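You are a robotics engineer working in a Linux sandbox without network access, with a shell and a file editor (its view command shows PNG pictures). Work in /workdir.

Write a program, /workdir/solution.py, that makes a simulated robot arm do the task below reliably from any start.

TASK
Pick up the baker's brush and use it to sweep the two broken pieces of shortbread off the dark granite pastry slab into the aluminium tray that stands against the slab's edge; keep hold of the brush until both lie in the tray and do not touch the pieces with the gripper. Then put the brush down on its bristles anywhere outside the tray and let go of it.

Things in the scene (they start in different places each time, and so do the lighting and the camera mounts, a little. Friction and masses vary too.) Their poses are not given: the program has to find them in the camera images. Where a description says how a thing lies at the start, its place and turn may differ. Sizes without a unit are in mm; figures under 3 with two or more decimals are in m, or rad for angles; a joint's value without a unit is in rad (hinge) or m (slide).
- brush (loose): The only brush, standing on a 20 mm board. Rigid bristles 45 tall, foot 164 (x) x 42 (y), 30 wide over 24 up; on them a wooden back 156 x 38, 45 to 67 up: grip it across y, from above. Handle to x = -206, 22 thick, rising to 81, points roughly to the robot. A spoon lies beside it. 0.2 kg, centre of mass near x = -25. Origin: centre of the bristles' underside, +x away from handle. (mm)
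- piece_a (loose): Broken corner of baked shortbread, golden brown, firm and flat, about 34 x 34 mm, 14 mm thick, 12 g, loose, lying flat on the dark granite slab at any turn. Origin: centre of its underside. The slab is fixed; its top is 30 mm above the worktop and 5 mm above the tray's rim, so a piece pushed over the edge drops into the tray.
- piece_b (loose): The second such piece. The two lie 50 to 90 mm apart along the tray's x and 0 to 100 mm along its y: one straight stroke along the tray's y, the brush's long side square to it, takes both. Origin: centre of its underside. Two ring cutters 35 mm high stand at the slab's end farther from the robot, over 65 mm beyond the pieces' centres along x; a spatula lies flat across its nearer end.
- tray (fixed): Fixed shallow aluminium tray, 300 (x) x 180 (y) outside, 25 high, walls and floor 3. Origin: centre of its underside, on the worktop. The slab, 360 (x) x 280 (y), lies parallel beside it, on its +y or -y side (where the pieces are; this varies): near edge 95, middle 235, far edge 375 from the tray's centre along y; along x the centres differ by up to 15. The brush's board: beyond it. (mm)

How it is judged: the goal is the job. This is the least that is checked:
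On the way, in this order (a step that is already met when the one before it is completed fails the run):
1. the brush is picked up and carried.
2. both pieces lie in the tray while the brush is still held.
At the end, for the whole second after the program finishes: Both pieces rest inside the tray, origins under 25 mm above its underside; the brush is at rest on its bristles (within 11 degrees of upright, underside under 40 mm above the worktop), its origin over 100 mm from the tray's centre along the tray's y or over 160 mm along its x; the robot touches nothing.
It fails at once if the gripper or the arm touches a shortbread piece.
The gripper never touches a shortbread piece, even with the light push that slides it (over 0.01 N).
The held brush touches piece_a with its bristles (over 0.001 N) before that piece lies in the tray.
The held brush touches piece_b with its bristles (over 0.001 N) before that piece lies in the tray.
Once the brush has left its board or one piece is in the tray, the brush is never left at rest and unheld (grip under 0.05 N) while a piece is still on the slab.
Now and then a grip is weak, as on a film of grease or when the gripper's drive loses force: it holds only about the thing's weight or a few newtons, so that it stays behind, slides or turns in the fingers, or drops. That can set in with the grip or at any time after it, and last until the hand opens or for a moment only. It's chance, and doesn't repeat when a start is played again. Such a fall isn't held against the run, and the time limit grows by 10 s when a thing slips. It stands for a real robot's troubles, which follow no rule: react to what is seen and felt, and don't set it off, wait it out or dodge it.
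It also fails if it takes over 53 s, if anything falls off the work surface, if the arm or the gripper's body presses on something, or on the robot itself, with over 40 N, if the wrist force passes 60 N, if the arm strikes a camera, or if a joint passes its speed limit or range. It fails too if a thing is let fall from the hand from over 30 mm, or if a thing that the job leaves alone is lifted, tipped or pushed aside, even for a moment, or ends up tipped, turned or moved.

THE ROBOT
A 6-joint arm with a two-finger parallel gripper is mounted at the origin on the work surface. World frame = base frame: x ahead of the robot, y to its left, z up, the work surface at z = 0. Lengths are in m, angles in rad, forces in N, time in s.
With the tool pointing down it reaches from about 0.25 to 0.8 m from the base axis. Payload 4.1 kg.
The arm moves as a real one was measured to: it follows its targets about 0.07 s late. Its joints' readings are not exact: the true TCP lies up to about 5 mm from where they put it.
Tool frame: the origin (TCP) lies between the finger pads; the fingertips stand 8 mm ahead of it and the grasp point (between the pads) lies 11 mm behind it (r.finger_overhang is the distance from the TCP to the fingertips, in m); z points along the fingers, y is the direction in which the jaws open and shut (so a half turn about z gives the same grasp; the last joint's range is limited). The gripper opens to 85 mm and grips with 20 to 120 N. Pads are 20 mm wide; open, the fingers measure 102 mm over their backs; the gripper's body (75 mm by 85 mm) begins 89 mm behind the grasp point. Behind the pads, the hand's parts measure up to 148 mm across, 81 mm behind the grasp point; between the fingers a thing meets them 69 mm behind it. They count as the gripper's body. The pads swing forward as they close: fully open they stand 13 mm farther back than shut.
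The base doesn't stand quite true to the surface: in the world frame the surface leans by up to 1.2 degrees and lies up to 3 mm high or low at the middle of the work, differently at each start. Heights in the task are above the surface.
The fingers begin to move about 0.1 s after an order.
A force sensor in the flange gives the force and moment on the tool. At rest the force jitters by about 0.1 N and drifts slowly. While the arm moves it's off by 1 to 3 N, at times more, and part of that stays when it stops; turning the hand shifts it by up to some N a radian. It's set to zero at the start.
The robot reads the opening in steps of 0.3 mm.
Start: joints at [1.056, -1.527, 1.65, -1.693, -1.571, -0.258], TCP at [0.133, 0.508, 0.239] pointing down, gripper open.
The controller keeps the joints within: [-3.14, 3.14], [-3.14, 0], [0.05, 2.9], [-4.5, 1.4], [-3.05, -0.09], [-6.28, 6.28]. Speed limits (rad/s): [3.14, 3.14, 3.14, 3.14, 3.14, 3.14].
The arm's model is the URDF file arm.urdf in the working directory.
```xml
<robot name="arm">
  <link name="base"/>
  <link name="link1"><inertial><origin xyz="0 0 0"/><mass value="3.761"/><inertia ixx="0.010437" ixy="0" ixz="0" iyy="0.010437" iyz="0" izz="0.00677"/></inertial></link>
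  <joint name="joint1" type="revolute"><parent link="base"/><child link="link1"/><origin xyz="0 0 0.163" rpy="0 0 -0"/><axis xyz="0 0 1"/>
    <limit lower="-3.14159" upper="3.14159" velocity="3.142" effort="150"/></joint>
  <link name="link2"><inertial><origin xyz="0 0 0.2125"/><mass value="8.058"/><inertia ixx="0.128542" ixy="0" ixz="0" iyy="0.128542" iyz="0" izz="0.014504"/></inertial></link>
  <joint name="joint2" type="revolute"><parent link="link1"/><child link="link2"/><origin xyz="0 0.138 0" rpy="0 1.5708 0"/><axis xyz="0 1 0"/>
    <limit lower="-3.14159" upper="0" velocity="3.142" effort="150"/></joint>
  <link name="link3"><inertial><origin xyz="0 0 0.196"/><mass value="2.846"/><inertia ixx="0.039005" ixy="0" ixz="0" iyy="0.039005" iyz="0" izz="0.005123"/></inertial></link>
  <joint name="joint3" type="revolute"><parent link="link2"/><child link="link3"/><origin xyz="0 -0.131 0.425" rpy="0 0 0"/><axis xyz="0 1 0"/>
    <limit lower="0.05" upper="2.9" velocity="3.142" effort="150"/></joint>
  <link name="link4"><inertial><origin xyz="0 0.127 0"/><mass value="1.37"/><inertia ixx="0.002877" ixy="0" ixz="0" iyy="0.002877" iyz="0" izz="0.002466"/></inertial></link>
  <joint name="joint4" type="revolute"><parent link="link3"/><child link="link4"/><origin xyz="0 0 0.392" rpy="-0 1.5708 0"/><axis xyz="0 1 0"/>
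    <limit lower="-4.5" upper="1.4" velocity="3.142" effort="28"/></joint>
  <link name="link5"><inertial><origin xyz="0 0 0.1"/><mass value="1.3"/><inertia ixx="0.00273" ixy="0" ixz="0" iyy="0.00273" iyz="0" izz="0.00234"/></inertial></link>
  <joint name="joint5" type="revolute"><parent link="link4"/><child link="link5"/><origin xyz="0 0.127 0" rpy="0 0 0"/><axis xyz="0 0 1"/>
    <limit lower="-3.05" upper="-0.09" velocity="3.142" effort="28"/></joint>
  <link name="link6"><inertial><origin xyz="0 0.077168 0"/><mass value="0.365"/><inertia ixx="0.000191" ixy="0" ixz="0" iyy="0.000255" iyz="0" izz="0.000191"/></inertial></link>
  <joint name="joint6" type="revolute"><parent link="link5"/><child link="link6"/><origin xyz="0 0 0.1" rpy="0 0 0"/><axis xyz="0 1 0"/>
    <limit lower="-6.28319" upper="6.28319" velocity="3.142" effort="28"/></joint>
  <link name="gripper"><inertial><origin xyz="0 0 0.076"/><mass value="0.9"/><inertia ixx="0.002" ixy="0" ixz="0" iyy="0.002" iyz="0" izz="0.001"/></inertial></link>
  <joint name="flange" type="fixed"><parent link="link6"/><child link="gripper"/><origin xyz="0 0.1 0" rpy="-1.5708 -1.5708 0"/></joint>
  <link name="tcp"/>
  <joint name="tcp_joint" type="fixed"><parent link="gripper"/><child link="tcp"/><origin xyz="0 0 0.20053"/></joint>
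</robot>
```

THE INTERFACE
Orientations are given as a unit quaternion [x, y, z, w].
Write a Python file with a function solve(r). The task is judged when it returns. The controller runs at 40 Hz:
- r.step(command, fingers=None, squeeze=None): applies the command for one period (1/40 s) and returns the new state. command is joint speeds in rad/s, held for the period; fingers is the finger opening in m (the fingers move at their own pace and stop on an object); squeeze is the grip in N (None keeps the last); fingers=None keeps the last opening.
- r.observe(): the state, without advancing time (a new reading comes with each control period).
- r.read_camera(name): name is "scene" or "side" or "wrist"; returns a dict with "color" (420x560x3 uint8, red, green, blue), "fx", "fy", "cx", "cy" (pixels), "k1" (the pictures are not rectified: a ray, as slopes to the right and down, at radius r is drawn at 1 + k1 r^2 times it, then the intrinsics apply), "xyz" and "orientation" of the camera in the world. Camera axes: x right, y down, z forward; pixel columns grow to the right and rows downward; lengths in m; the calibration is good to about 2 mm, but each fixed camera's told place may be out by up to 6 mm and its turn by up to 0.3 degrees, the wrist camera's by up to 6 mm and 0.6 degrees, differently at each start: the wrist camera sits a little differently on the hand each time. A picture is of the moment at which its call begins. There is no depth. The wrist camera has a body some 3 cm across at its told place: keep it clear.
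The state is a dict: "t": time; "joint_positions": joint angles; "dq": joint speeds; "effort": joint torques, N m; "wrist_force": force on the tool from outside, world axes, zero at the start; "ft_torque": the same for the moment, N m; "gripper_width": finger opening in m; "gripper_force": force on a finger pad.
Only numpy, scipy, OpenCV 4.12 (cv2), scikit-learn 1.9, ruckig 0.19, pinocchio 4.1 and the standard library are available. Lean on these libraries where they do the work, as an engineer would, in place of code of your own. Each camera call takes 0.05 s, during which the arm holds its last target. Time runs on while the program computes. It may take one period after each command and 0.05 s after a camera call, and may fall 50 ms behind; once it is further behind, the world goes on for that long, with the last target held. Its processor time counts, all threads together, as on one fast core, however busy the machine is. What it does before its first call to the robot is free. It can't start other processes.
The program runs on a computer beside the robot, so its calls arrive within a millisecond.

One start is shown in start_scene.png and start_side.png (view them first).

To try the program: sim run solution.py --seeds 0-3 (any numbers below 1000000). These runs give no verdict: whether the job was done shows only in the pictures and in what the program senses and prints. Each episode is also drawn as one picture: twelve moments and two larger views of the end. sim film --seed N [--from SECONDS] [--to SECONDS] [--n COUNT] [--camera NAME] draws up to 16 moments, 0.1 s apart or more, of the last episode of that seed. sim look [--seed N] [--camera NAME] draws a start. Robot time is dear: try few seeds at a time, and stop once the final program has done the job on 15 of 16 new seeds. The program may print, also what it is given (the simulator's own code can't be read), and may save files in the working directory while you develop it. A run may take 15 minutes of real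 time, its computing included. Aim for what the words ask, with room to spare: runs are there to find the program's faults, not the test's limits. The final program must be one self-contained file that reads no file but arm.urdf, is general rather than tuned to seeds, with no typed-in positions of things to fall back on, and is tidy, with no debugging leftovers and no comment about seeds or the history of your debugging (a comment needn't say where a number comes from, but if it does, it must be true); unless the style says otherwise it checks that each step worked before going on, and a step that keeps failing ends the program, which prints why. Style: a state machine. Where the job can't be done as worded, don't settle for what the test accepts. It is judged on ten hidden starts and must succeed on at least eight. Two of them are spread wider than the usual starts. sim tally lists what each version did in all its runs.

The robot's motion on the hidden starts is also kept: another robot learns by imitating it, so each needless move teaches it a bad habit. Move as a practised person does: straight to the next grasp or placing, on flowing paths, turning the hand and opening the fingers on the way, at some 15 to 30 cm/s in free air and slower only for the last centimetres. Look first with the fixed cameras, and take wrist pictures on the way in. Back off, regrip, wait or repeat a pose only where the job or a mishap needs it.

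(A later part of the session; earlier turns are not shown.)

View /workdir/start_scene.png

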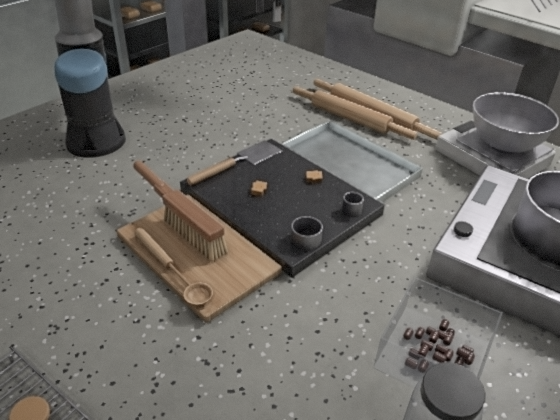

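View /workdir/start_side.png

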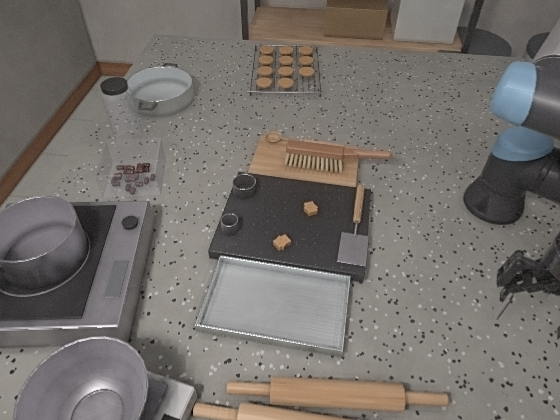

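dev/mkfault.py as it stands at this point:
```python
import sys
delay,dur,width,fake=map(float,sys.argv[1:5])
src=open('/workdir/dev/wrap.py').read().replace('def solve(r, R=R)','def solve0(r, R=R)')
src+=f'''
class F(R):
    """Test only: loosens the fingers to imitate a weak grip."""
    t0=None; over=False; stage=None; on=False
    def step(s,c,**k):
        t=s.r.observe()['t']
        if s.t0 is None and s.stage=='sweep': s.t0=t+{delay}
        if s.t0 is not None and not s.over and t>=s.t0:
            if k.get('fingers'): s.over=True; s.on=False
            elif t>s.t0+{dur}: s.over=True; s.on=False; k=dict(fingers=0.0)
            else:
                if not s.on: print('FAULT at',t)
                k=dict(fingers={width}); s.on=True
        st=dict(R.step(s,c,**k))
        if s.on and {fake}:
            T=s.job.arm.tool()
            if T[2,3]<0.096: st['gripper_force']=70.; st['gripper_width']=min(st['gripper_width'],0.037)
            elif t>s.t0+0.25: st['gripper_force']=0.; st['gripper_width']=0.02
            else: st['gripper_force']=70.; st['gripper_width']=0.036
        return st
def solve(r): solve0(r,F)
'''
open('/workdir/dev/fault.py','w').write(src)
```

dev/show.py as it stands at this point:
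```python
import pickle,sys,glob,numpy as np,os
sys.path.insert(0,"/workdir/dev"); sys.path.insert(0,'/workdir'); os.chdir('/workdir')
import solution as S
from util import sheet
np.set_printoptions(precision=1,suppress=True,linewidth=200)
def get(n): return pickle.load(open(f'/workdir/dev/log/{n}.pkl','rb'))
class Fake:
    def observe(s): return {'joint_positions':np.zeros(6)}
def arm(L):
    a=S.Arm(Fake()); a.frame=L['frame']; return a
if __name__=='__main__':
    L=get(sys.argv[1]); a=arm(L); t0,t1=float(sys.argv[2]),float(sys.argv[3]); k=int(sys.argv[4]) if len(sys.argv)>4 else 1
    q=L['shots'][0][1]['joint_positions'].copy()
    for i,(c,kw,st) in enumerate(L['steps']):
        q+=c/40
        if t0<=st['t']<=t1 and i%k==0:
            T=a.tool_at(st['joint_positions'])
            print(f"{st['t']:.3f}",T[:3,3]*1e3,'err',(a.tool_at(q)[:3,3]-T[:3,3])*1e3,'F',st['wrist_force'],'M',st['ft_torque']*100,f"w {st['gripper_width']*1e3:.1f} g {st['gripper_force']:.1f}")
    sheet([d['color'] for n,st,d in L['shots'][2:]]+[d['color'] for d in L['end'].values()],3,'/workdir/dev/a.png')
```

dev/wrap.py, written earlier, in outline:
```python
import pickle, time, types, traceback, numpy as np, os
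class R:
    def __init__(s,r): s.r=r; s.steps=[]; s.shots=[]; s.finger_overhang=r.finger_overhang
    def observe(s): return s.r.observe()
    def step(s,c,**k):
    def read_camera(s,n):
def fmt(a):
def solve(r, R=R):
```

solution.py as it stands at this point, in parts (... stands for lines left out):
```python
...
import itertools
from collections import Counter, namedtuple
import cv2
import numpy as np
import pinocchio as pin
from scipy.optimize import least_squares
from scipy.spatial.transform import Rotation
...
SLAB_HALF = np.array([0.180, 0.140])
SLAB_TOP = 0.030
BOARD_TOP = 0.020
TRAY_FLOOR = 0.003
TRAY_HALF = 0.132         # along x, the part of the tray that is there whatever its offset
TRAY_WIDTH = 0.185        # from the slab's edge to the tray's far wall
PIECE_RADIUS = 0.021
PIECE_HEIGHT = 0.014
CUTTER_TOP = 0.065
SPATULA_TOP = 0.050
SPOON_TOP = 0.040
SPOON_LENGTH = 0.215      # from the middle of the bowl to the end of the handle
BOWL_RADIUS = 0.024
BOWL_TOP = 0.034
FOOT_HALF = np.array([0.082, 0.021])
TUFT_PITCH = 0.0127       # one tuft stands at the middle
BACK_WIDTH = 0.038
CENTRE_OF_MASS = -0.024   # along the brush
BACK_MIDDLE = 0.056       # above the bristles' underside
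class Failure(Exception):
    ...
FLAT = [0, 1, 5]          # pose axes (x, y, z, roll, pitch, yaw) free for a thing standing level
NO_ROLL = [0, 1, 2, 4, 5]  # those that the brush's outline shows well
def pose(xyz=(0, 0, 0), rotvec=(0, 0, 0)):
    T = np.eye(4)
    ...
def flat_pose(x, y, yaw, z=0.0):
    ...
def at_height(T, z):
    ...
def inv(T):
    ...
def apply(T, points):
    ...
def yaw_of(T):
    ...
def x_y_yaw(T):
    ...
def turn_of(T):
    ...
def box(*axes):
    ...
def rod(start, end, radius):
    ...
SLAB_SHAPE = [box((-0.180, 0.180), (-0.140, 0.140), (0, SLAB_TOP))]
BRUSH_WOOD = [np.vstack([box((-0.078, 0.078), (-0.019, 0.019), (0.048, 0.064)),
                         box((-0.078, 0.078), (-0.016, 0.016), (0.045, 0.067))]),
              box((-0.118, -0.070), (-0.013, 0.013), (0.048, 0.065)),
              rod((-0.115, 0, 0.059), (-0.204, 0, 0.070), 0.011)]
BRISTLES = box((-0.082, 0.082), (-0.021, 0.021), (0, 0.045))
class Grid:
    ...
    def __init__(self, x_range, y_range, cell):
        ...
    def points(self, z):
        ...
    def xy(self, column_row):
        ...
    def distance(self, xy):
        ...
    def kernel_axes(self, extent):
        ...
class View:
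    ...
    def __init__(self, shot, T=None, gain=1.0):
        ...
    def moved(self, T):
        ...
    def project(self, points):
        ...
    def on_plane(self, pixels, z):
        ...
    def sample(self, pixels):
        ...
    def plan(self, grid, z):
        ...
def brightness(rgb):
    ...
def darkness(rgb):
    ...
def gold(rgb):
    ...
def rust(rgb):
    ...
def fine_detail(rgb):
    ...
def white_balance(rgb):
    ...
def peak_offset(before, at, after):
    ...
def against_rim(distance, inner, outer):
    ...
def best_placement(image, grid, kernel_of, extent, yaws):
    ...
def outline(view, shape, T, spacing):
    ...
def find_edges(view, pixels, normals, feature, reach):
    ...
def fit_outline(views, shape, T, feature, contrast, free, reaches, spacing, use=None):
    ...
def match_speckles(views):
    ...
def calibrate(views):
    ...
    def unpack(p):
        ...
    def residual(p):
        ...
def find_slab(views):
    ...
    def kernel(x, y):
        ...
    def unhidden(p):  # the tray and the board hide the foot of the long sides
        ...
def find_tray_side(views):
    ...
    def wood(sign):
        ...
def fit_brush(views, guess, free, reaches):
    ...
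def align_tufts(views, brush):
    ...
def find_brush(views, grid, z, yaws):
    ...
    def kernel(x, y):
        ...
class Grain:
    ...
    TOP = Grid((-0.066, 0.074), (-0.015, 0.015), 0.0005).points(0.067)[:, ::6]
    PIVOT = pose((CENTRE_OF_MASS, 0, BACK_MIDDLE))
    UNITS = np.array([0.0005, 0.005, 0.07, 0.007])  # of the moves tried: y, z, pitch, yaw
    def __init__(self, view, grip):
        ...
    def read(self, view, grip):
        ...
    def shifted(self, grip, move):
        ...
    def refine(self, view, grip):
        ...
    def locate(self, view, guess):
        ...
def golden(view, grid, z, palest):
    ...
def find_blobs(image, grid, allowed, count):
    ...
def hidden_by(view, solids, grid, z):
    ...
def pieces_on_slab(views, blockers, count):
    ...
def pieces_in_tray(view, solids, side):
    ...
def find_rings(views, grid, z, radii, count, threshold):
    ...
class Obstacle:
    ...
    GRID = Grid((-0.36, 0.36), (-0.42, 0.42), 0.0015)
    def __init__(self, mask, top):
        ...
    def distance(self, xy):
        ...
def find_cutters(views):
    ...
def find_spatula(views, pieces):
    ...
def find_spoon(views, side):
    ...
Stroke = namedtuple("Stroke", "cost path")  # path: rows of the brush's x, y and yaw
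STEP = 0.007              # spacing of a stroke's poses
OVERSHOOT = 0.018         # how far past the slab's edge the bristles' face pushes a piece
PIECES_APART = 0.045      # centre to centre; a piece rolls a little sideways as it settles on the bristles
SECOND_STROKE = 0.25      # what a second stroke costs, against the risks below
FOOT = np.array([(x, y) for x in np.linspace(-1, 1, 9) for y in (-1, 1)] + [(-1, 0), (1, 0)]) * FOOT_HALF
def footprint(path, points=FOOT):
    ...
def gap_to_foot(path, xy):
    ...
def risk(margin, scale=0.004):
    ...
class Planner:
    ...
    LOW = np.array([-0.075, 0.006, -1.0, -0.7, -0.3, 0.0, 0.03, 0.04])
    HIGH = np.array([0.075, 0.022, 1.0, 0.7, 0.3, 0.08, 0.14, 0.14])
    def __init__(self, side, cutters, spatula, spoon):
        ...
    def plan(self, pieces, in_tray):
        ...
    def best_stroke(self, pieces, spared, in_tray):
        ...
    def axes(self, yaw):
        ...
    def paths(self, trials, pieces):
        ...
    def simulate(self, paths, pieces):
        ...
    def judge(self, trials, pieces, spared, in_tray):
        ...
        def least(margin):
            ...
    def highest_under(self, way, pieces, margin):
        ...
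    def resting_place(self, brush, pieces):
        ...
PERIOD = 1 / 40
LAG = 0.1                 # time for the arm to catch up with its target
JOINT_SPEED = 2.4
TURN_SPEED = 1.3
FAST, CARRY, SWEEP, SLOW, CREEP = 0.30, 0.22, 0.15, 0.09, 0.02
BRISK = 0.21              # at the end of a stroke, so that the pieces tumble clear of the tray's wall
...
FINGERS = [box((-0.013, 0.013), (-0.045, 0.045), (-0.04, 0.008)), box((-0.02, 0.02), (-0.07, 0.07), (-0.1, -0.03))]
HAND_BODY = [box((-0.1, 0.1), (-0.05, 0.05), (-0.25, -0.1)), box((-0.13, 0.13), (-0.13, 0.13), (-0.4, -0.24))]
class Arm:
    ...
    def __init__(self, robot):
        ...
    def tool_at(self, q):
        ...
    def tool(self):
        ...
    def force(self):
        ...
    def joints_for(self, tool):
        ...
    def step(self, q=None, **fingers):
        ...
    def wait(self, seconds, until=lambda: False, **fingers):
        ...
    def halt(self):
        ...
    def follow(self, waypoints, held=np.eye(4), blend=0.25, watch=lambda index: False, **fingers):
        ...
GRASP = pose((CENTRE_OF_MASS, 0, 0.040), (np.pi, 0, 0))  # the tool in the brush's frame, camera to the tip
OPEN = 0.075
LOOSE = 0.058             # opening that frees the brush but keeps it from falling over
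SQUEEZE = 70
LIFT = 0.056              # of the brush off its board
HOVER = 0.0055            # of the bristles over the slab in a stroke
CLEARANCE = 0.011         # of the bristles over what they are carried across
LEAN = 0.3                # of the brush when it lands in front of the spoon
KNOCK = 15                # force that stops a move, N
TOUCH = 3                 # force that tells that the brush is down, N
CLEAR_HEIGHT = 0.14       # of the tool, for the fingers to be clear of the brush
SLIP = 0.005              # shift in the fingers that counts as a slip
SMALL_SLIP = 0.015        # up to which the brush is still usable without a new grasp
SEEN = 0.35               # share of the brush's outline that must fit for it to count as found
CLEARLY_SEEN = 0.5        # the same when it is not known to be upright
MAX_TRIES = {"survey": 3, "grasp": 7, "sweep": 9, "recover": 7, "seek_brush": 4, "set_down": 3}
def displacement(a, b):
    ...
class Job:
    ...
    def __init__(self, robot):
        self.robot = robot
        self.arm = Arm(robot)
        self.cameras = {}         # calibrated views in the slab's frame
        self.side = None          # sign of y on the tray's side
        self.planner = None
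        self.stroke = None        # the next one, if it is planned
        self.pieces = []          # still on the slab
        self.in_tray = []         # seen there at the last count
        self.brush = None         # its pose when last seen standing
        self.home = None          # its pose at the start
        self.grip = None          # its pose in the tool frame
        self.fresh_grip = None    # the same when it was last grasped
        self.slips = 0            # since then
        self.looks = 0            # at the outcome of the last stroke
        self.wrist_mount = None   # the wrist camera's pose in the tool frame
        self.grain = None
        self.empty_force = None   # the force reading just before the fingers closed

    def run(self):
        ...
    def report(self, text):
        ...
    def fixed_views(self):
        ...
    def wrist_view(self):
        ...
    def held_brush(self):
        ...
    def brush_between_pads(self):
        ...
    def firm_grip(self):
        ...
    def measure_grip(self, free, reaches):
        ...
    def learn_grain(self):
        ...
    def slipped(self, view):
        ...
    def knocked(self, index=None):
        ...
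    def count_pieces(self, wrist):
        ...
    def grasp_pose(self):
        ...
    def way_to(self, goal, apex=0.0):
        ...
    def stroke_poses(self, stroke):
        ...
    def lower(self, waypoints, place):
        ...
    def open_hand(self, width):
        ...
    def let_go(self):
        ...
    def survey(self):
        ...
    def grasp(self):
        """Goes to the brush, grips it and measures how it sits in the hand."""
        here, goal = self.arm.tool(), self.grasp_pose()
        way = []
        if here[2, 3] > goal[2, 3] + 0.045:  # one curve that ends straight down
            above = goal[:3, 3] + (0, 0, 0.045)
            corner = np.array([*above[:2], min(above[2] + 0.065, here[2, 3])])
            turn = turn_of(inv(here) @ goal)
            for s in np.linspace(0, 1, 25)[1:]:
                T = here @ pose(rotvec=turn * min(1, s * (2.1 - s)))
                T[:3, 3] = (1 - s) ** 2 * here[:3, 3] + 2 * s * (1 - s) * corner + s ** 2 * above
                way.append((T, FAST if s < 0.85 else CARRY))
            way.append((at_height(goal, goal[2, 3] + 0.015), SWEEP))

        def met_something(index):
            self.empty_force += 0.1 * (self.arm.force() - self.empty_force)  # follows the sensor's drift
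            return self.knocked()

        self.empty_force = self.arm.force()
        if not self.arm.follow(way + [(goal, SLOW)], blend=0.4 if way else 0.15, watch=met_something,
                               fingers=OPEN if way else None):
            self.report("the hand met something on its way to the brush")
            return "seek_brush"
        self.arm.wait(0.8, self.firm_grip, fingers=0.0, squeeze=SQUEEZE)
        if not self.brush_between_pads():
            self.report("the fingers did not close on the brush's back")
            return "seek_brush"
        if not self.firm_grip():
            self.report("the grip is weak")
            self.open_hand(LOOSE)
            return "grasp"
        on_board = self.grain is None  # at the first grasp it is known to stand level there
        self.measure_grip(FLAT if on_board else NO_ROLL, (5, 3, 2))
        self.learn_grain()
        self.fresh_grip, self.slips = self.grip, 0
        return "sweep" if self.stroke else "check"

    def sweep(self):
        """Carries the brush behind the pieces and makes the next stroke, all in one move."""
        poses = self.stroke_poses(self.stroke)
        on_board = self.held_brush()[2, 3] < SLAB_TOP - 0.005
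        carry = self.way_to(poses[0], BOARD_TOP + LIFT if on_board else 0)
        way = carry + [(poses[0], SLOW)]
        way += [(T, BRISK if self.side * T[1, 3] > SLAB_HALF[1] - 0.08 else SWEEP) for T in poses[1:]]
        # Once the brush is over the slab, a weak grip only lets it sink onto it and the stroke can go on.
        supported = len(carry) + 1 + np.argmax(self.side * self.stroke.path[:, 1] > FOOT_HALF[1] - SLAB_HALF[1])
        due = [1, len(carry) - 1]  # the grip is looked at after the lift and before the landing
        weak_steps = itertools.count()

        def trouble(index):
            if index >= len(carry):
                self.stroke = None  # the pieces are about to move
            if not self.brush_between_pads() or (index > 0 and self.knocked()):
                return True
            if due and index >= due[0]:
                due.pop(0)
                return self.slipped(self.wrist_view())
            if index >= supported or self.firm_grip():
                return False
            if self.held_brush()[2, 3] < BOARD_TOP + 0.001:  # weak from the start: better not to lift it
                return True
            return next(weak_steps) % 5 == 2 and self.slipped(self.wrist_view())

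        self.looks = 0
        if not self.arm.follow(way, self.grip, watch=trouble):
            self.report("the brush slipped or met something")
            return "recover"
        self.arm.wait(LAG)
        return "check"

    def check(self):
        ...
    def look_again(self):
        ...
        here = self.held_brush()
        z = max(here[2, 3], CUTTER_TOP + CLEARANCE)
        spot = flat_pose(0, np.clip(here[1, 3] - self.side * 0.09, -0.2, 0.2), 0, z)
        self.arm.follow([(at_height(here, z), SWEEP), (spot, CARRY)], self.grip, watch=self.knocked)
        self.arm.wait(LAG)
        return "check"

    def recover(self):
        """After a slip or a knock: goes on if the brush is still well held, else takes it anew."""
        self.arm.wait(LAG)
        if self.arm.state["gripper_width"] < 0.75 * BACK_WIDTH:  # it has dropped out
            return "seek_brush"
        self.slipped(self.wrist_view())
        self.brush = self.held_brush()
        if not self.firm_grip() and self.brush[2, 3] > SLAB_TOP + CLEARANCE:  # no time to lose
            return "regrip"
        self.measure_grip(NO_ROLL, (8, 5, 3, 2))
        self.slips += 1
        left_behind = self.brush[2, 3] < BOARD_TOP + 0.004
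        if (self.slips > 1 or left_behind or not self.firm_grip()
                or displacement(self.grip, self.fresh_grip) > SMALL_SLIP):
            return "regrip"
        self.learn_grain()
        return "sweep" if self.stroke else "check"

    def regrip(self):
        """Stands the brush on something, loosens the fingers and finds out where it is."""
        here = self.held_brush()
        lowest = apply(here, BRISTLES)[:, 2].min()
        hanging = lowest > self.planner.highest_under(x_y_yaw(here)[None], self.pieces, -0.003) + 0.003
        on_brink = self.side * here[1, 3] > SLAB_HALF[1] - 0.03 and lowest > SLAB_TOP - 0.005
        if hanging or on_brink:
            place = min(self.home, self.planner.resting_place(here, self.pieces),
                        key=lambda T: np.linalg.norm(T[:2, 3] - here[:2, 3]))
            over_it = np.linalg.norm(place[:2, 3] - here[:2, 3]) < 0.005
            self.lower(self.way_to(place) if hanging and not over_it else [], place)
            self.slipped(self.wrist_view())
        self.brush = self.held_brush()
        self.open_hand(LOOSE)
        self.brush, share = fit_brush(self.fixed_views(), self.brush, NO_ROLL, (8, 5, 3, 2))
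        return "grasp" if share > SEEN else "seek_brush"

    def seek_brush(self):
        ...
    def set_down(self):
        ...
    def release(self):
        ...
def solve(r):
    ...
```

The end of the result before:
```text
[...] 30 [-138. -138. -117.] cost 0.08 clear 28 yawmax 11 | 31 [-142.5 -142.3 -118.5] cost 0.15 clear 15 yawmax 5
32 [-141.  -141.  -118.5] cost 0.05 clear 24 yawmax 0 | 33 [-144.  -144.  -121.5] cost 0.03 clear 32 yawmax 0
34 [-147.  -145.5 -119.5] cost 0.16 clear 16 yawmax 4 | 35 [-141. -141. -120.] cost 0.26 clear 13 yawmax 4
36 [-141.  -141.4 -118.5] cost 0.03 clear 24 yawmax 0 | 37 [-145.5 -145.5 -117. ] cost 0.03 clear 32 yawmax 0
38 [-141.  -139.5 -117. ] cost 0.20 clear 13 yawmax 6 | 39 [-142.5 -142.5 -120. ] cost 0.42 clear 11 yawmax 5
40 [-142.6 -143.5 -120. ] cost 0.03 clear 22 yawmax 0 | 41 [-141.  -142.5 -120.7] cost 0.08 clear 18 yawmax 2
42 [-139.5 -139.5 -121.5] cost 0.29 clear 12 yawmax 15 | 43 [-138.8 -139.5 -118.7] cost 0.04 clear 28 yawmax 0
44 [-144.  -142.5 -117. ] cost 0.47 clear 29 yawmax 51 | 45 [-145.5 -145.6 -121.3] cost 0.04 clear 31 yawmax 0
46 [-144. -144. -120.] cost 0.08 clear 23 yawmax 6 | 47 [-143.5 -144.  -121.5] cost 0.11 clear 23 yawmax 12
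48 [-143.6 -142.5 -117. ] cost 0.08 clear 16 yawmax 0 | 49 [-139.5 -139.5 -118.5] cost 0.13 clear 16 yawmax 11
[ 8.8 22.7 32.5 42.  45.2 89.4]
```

```bash
cd /workdir; python dev/mkfault.py 0.33 99 0.042 1; cat >> dev/fault.py <<'E'
_c=S.Job.count_pieces
def cp(self,w):
    a,b=_c(self,w); print('count',len(a),len(b))
    return (a[:1],b) if self.looks==0 else (a,b)
S.Job.count_pieces=cp
E
sim run dev/fault.py --seeds 29; python dev/mkfault.py 0.6 99 0.041 1; sim run dev/fault.py --seeds 9 | grep -v -E '^      |\^'; python dev/mkfault.py 0.85 99 0.0393 0; sim run dev/fault.py --seeds 20
```

```text
seed 29: ran (18.53 s, 0.56 s of it while the program computed)
  peaks (forces smoothed over 0.04 s; joint_speed as a share of its limit): {'wrist_N': 10.59, 'joint_speed': 0.2}
  printed:
    FAULT at 3.625
      3.9 s: the brush slipped or met something
      6.7 s: the brush slipped or met something
      8.0 s: the brush slipped or met something
      9.5 s: the brush slipped or met something
    count 2 0
     13.8 s: 1 in the tray, 0 on the slab
    count 2 0
     15.0 s: 2 in the tray, 0 on the slab
     17.0 s: both pieces are in the tray and the brush stands on the slab
    states survey@0.0 grasp@0.4 sweep@3.2 recover@3.9 seek_brush@4.0 grasp@5.1 sweep@6.6 recover@6.7 regrip@7.0 grasp@7.2 sweep@7.8 recover@8.0 regrip@8.2 grasp@8.5 sweep@9.1 recover@9.5 regrip@9.7 grasp@10.0 sweep@10.7 check@13.8 look_again@13.9 check@15.0 set_down@15.1 release@16.0
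    log 216735254
seed 29 drawn, picture: /workdir/pics/film_74_29.png
1 run
seed 9: ran (8.42 s, 0.52 s of it while the program computed)
  peaks (forces smoothed over 0.04 s; joint_speed as a share of its limit): {'wrist_N': 7.33, 'joint_speed': 0.26}
  printed:
    FAULT at 5.5167
    Traceback (most recent call last):
    S.Failure: the brush has fallen over or is out of sight
    
    states survey@0.0 grasp@0.5 sweep@4.9 recover@5.8 seek_brush@5.9
    log 216756277
seed 9 drawn, picture: /workdir/pics/film_75_9.png
1 run
seed 20: ran (9.15 s, 0.47 s of it while the program computed)
  peaks (forces smoothed over 0.04 s; joint_speed as a share of its limit): {'wrist_N': 10.04, 'joint_speed': 0.28}
  printed:
    FAULT at 5.325
      5.6 s: the brush slipped or met something
    Traceback (most recent call last):
      File "/workdir/dev/fault.py", line 24, in solve0
        try: j.run()
             ~~~~~^^
      File "solution.py", line 864, in run
        state = getattr(self, state)()
      File "/workdir/dev/fault.py", line 22, in f
        ev.append((r.observe()['t'],n,j.grip,j.brush,j.wrist_mount,list(j.pieces),j.stroke and tuple(j.stroke))); w.stage=n; return g()
                                                                                                                                    ~^^
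      File "solution.py", line 1146, in seek_brush
        raise Failure("the brush has fallen over or is out of sight")
    S.Failure: the brush has fallen over or is out of sight
    
    states survey@0.0 grasp@0.5 sweep@4.5 recover@5.6 regrip@5.7 seek_brush@6.7
    log 216780512
seed 20 drawn, picture: /workdir/pics/film_76_20.png
1 run
```

```bash
cd /workdir; sim film --seed 20 --from 5.3 --to 6.8 --n 16 --camera scene; cd dev; python - <<'E'
from show import *
from wrap import fmt
L=get('216735254'); a=arm(L)
for e in L['ev']: print(round(e[0],2),e[1],fmt(e[2]),fmt(e[3]))
for c,kw,st in L['steps']:
    if 6.3<st['t']<6.8 or 7.55<st['t']<8.05 or 8.9<st['t']<9.55: print(f"{st['t']:.2f} z {a.tool_at(st['joint_positions'])[2,3]*1e3:.1f} w {st['gripper_width']*1e3:.1f} g {st['gripper_force']:.0f}",st['wrist_force'],kw)
E
```

View /workdir/pics/part_5_20.png

```text
picture: /workdir/pics/part_5_20.png
0.0 survey None None
0.42 grasp None [-31.2 242.9  20. ][ 0.   0.  -2.7]
3.23 sweep [23.5  4.6 40.7][179.9   0.2   0.1] [-31.5 238.6  20. ][ 0.   0.  -2.8]
3.88 recover [23.5  4.6 40.7][179.9   0.2   0.1] [-31.5 238.6  20. ][ 0.   0.  -2.8]
3.98 seek_brush [23.5  4.6 40.7][179.9   0.2   0.1] [-31.5 238.6  20. ][ 0.   0.  -2.8]
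5.13 grasp [23.5  4.6 40.7][179.9   0.2   0.1] [-14.6 224.8  20.5][-0.   0.6  0.4]
6.58 sweep [23.1  3.9 40.6][180.    0.5   0.9] [-14.6 225.7  20.7][-0.   0.5  0.1]
6.71 recover [23.1  3.9 40.6][180.    0.5   0.9] [-14.6 225.7  20.7][-0.   0.5  0.1]
6.96 regrip [22.8  4.3 40.5][179.9   2.    1.1] [-15.1 225.1  21. ][-0.   0.7 -0.9]
7.23 grasp [22.8  4.3 40.5][179.9   2.    1.1] [-16.1 225.   20.7][-0.   0.6 -0.8]
7.83 sweep [24.5  4.  40.8][179.9   0.4   1. ] [-14.6 225.   20.8][-0.   0.5 -1. ]
7.96 recover [24.5  4.  40.8][179.9   0.4   1. ] [-14.6 225.   20.8][-0.   0.5 -1. ]
8.21 regrip [24.3  4.4 40.8][179.9   1.6   1. ] [-14.9 224.4  20.9][-0.1  0.6 -1.8]
8.48 grasp [24.3  4.4 40.8][179.9   1.6   1. ] [-15.7 224.4  20.9][-0.1  0.6 -1.8]
9.08 sweep [24.1  4.  40.5][179.9   0.3   0.9] [-14.7 224.5  21.2][-0.1  0.5 -2. ]
9.48 recover [23.7  4.3 51.7][179.9   1.5   1.9] [-14.7 224.5  21.2][-0.1  0.5 -2. ]
9.73 regrip [24.5  4.3 52.9][179.9   1.4   0.4] [-15.  224.   21.3][-0.1  0.3 -2.6]
10.01 grasp [24.5  4.3 52.9][179.9   1.4   0.4] [-16.4 224.1  21.1][-0.1  0.4 -2.7]
10.73 sweep [24.9  4.1 40.7][179.9   0.5   0.8] [-14.7 224.   21.2][-0.1  0.4 -3. ]
13.78 check [24.9  4.1 40.7][179.9   0.5   0.8] [-14.7 224.   21.2][-0.1  0.4 -3. ]
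13.93 look_again [24.9  4.1 40.7][179.9   0.5   0.8] [-14.7 224.   21.2][-0.1  0.4 -3. ]
14.98 check [24.9  4.1 40.7][179.9   0.5   0.8] [-14.7 224.   21.2][-0.1  0.4 -3. ]
15.13 set_down [24.9  4.1 40.7][179.9   0.5   0.8] [-14.7 224.   21.2][-0.1  0.4 -3. ]
15.96 release [24.9  4.1 40.7][179.9   0.5   0.8] [  0.1 -50.   32.1][-0. -0.  0.]
6.31 z 60.7 w 54.0 g 0 [ 0.  -5.7  0.4] {'fingers': 0.0, 'squeeze': 70}
6.33 z 60.7 w 50.3 g 0 [ 0.1 -5.6  0.4] {'fingers': 0.0, 'squeeze': 70}
6.36 z 60.7 w 46.7 g 0 [ 0.2 -5.6  0.4] {'fingers': 0.0, 'squeeze': 70}
6.38 z 60.7 w 42.8 g 0 [ 0.  -5.6  0.6] {'fingers': 0.0, 'squeeze': 70}
6.41 z 60.7 w 39.2 g 2 [ -1.  -10.3   5.1] {'fingers': 0.0, 'squeeze': 70}
6.43 z 61.0 w 35.9 g 53 [-3.6 -5.3 13.4] {'fingers': 0.0, 'squeeze': 70}
6.61 z 61.3 w 35.5 g 70 [-0.3 -5.2  4.3] {}
6.63 z 61.3 w 35.5 g 70 [-0.3 -5.1  5. ] {}
6.66 z 61.3 w 35.5 g 70 [ 0.6 -4.9  2.4] {}
6.68 z 61.4 w 36.8 g 38 [-0.4 -6.  -2.4] {}
6.71 z 61.5 w 37.2 g 19 [-0.5 -5.9 -1.8] {}
6.73 z 61.7 w 37.5 g 9 [-0.2 -5.7  0.3] {}
6.76 z 61.6 w 37.5 g 9 [-0.4 -6.5  1.3] {}
6.78 z 61.5 w 37.5 g 9 [-0.1 -6.7  1.3] {}
7.56 z 61.0 w 52.0 g 0 [-0.3 -5.9  0.1] {'fingers': 0.0, 'squeeze': 70}
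7.58 z 61.0 w 48.4 g 0 [-0.  -5.9  0.1] {'fingers': 0.0, 'squeeze': 70}
7.61 z 61.0 w 44.7 g 0 [-0.2 -5.9  0.2] {'fingers': 0.0, 'squeeze': 70}
7.63 z 61.0 w 40.8 g 0 [-0.2 -5.8  0. ] {'fingers': 0.0, 'squeeze': 70}
7.66 z 61.0 w 37.2 g 22 [-7.5 -6.4 26.6] {'fingers': 0.0, 'squeeze': 70}
7.68 z 61.5 w 35.5 g 70 [ 0.6 -5.5  4. ] {'fingers': 0.0, 'squeeze': 70}
7.86 z 61.6 w 35.5 g 70 [ 0.1 -5.7  4.3] {}
7.88 z 61.5 w 35.5 g 70 [-0.3 -5.3  5.6] {}
7.91 z 61.6 w 35.5 g 70 [ 0.4 -5.3  2.8] {}
7.93 z 61.6 w 36.5 g 38 [-0.4 -6.2 -2.6] {}
7.96 z 61.8 w 37.2 g 21 [-1.  -6.2 -1.9] {}
7.98 z 61.9 w 37.5 g 12 [-0.7 -5.8  0. ] {}
8.01 z 61.9 w 37.5 g 12 [-0.9 -6.2  1.3] {}
8.03 z 61.8 w 37.5 g 12 [-0.8 -6.6  1.4] {}
8.91 z 61.1 w 37.2 g 21 [-8.  -6.8 27.9] {'fingers': 0.0, 'squeeze': 70}
8.93 z 61.6 w 35.5 g 70 [ 1.  -5.2  4.2] {'fingers': 0.0, 'squeeze': 70}
9.11 z 61.7 w 35.2 g 70 [ 0.3 -5.8  4. ] {}
9.13 z 61.6 w 35.2 g 70 [ 0.1 -5.9  5.3] {}
9.16 z 61.7 w 35.2 g 70 [ 1.1 -5.6  2.6] {}
9.18 z 61.7 w 36.5 g 38 [ 0.1 -6.2 -2.7] {}
9.21 z 61.9 w 37.2 g 19 [ 0.  -5.4 -2.8] {}
9.23 z 62.6 w 37.8 g 6 [ 0.5 -4.9 -2. ] {}
9.31 z 66.0 w 37.8 g 6 [-0.2 -6.  -0.6] {}
9.33 z 67.0 w 37.8 g 5 [-0.2 -5.3 -2.4] {}
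9.36 z 68.7 w 37.8 g 5 [ 0.1 -5.  -2.6] {}
9.38 z 71.2 w 37.8 g 5 [-0.5 -5.2 -2.4] {}
9.41 z 74.4 w 37.8 g 4 [-0.9 -5.6 -1.3] {}
9.48 z 82.5 w 37.8 g 4 [-1.1 -7.2  3.5] {}
9.51 z 81.7 w 37.8 g 4 [ 0.8 -5.4  5.9] {}
9.53 z 79.0 w 37.8 g 4 [ 1.4 -4.2 -1.6] {}
```

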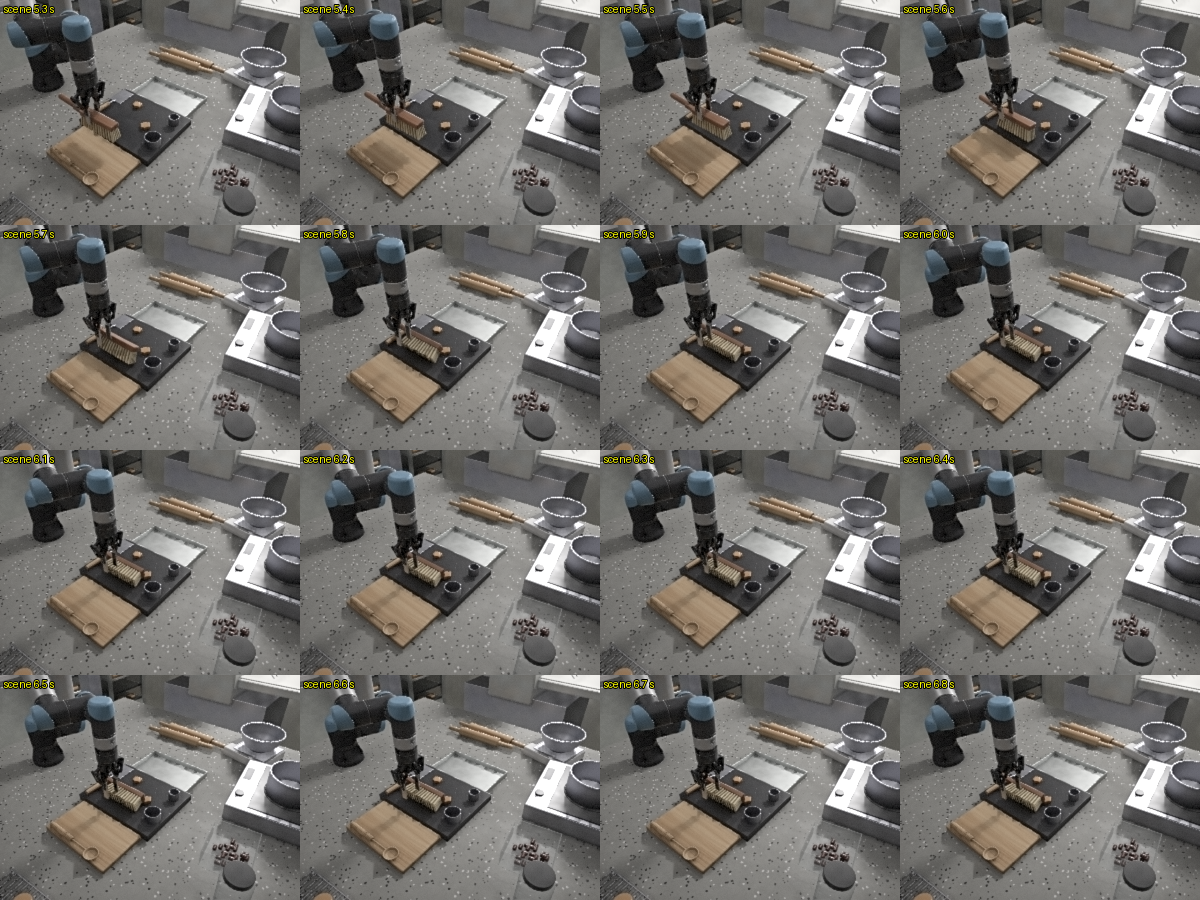

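```bash
cd /workdir; python - <<'E'
def cut(a,b,new):
    global s
    i=s.index(a); j=s.index(b,i); s=s[:i]+new+s[j:]
def rep(a,b):
    global s
    assert s.count(a)==1,a; s=s.replace(a,b)
s=open('solution.py').read()
rep('''        if not self.firm_grip():
            self.report("the grip is weak")
            self.open_hand(LOOSE)
            return "grasp"
''','')
rep('''            if self.held_brush()[2, 3] < BOARD_TOP + 0.001:  # weak from the start: better not to lift it
                return True
''','''            if set_off_firm and self.held_brush()[2, 3] > SLAB_TOP + CAGED + 0.005:
                return True
''')
rep("weak_steps = itertools.count()\n","set_off_firm, weak_steps = self.firm_grip(), itertools.count()\n")
rep('self.report("the brush slipped or met something")','self.report("the grip weakened or slipped, or the brush met something")')
rep("LEAN = 0.3 ","CAGED = 0.022             # height from which a brush that slides down stays between the fingers\nLEAN = 0.3 ")
cut("    def recover(self)","    def regrip(self)",'''    def recover(self):
        """After a weak grip or a knock: gets low, then goes on if the brush is still usable, else takes it anew."""
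        here = self.held_brush()
        low = self.planner.highest_under(x_y_yaw(here)[None], self.pieces, 0.003) + CAGED
        if here[2, 3] > low and self.brush_between_pads() and not self.firm_grip():
            self.arm.follow([(at_height(here, low), CARRY)], self.grip, 0.1,
                            lambda index: self.knocked() or self.firm_grip() or not self.brush_between_pads())
        self.arm.wait(LAG)
        if self.arm.state["gripper_width"] < 0.75 * BACK_WIDTH:  # it has dropped out
            return "seek_brush"
        self.slipped(self.wrist_view())
        self.brush = self.held_brush()
        self.measure_grip(NO_ROLL, (8, 5, 3, 2))
        self.slips += 1
        left_behind = self.brush[2, 3] < BOARD_TOP + 0.004
        allowed = SMALL_SLIP if self.firm_grip() else SLIP
        if self.slips > 2 or left_behind or displacement(self.grip, self.fresh_grip) > allowed:
            return "regrip"
        self.learn_grain()
        return "sweep" if self.stroke else "check"

''')
rep("self.slips = 0            # since then","self.slips = 0            # mishaps since then")
open('solution.py','w').write(s)
E
python dev/mkfault.py 0.75 99 0.0386 0; sim run dev/fault.py --seeds 20;  python dev/mkfault.py 0.6 99 0.0380 0; sim run dev/fault.py --seeds 16; cd dev; python - <<'E'
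from show import *
from wrap import fmt
for n in sorted(glob.glob('/workdir/dev/log/*'))[-2:]:
    L=get(os.path.basename(n)[:-4])
    for e in L['ev']: print(round(e[0],2),e[1],fmt(e[2]),fmt(e[3]), [round(st['gripper_force'],1) for c,k,st in L['steps'] if st['t']>=e[0]][:1])
E
```

```text
seed 20: ran (12.62 s, 0.37 s of it while the program computed)
  peaks (forces smoothed over 0.04 s; joint_speed as a share of its limit): {'wrist_N': 10.54, 'joint_speed': 0.28}
  printed:
      4.9 s: the grip weakened or slipped, or the brush met something
      9.0 s: 2 in the tray, 0 on the slab
     11.1 s: both pieces are in the tray and the brush stands on the slab
    states survey@0.0 grasp@0.5 sweep@4.5 recover@4.9 regrip@5.1 grasp@5.4 sweep@6.1 check@9.0 set_down@9.2 release@10.0
    log 216876289
seed 20 drawn, picture: /workdir/pics/film_77_20.png
1 run
seed 16: ran (11.73 s, 0.58 s of it while the program computed)
  peaks (forces smoothed over 0.04 s; joint_speed as a share of its limit): {'wrist_N': 10.69, 'joint_speed': 0.36}
  printed:
    FAULT at 4.3083
      4.5 s: the grip weakened or slipped, or the brush met something
      8.1 s: 2 in the tray, 0 on the slab
     10.2 s: both pieces are in the tray and the brush stands on the slab
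    states survey@0.0 grasp@0.7 sweep@3.7 recover@4.5 sweep@4.9 check@8.1 set_down@8.2 release@9.2
    log 216899785
seed 16 drawn, picture: /workdir/pics/film_78_16.png
1 run
0.0 survey None None [0.0]
0.47 grasp None [ -39.7 -229.1   20. ][0. 0. 4.] [0.0]
4.49 sweep [24.1  2.4 40.6][-179.9    0.    -0.1] [ -39.  -231.8   20. ][0. 0. 4.] [70.2]
4.89 recover [25.9  2.7 52.3][-179.8   -1.5    1.2] [ -39.  -231.8   20. ][0. 0. 4.] [9.4]
5.14 regrip [24.2  2.3 52.5][-179.8   -1.5   -0.5] [ -39.5 -231.3   20.7][0.2 0.3 3.1] [14.3]
5.42 grasp [24.2  2.3 52.5][-179.8   -1.5   -0.5] [ -41.8 -231.9   20.4][0.2 0.4 3. ] [0.0]
6.14 sweep [25.9  2.4 40.6][-179.8   -0.3   -0.8] [ -39.1 -232.2   20.5][0.2 0.5 2.8] [69.8]
9.04 check [25.9  2.4 40.6][-179.8   -0.3   -0.8] [ -39.1 -232.2   20.5][0.2 0.5 2.8] [70.0]
9.19 set_down [25.9  2.4 40.6][-179.8   -0.3   -0.8] [ -39.1 -232.2   20.5][0.2 0.5 2.8] [70.0]
10.04 release [25.9  2.4 40.6][-179.8   -0.3   -0.8] [ 5.1 90.  31.6][ 0. -0. -0.] [70.3]
0.0 survey None None [0.0]
0.68 grasp None [ 44.4 269.2  20. ][  0.   0. -15.] [0.0]
3.71 sweep [26.6  4.2 40.7][179.9  -0.2   0.1] [ 46.2 264.7  20. ][  0.    0.  -14.9] [70.7]
4.46 recover [26.6  4.2 40.7][179.9  -0.2   0.1] [ 46.2 264.7  20. ][  0.    0.  -14.9] [6.6]
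4.93 sweep [25.5  3.8 39.8][179.9   0.4   1.4] [ 24.3 221.6  62.7][ 5.4  1.1 -9.1] [4.2]
8.08 check [25.5  3.8 39.8][179.9   0.4   1.4] [ 24.3 221.6  62.7][ 5.4  1.1 -9.1] [1.7]
8.23 set_down [25.5  3.8 39.8][179.9   0.4   1.4] [ 24.3 221.6  62.7][ 5.4  1.1 -9.1] [1.7]
9.16 release [25.5  3.8 39.8][179.9   0.4   1.4] [  9.9 -89.9  31.3][0. 0. 0.] [0.6]
```

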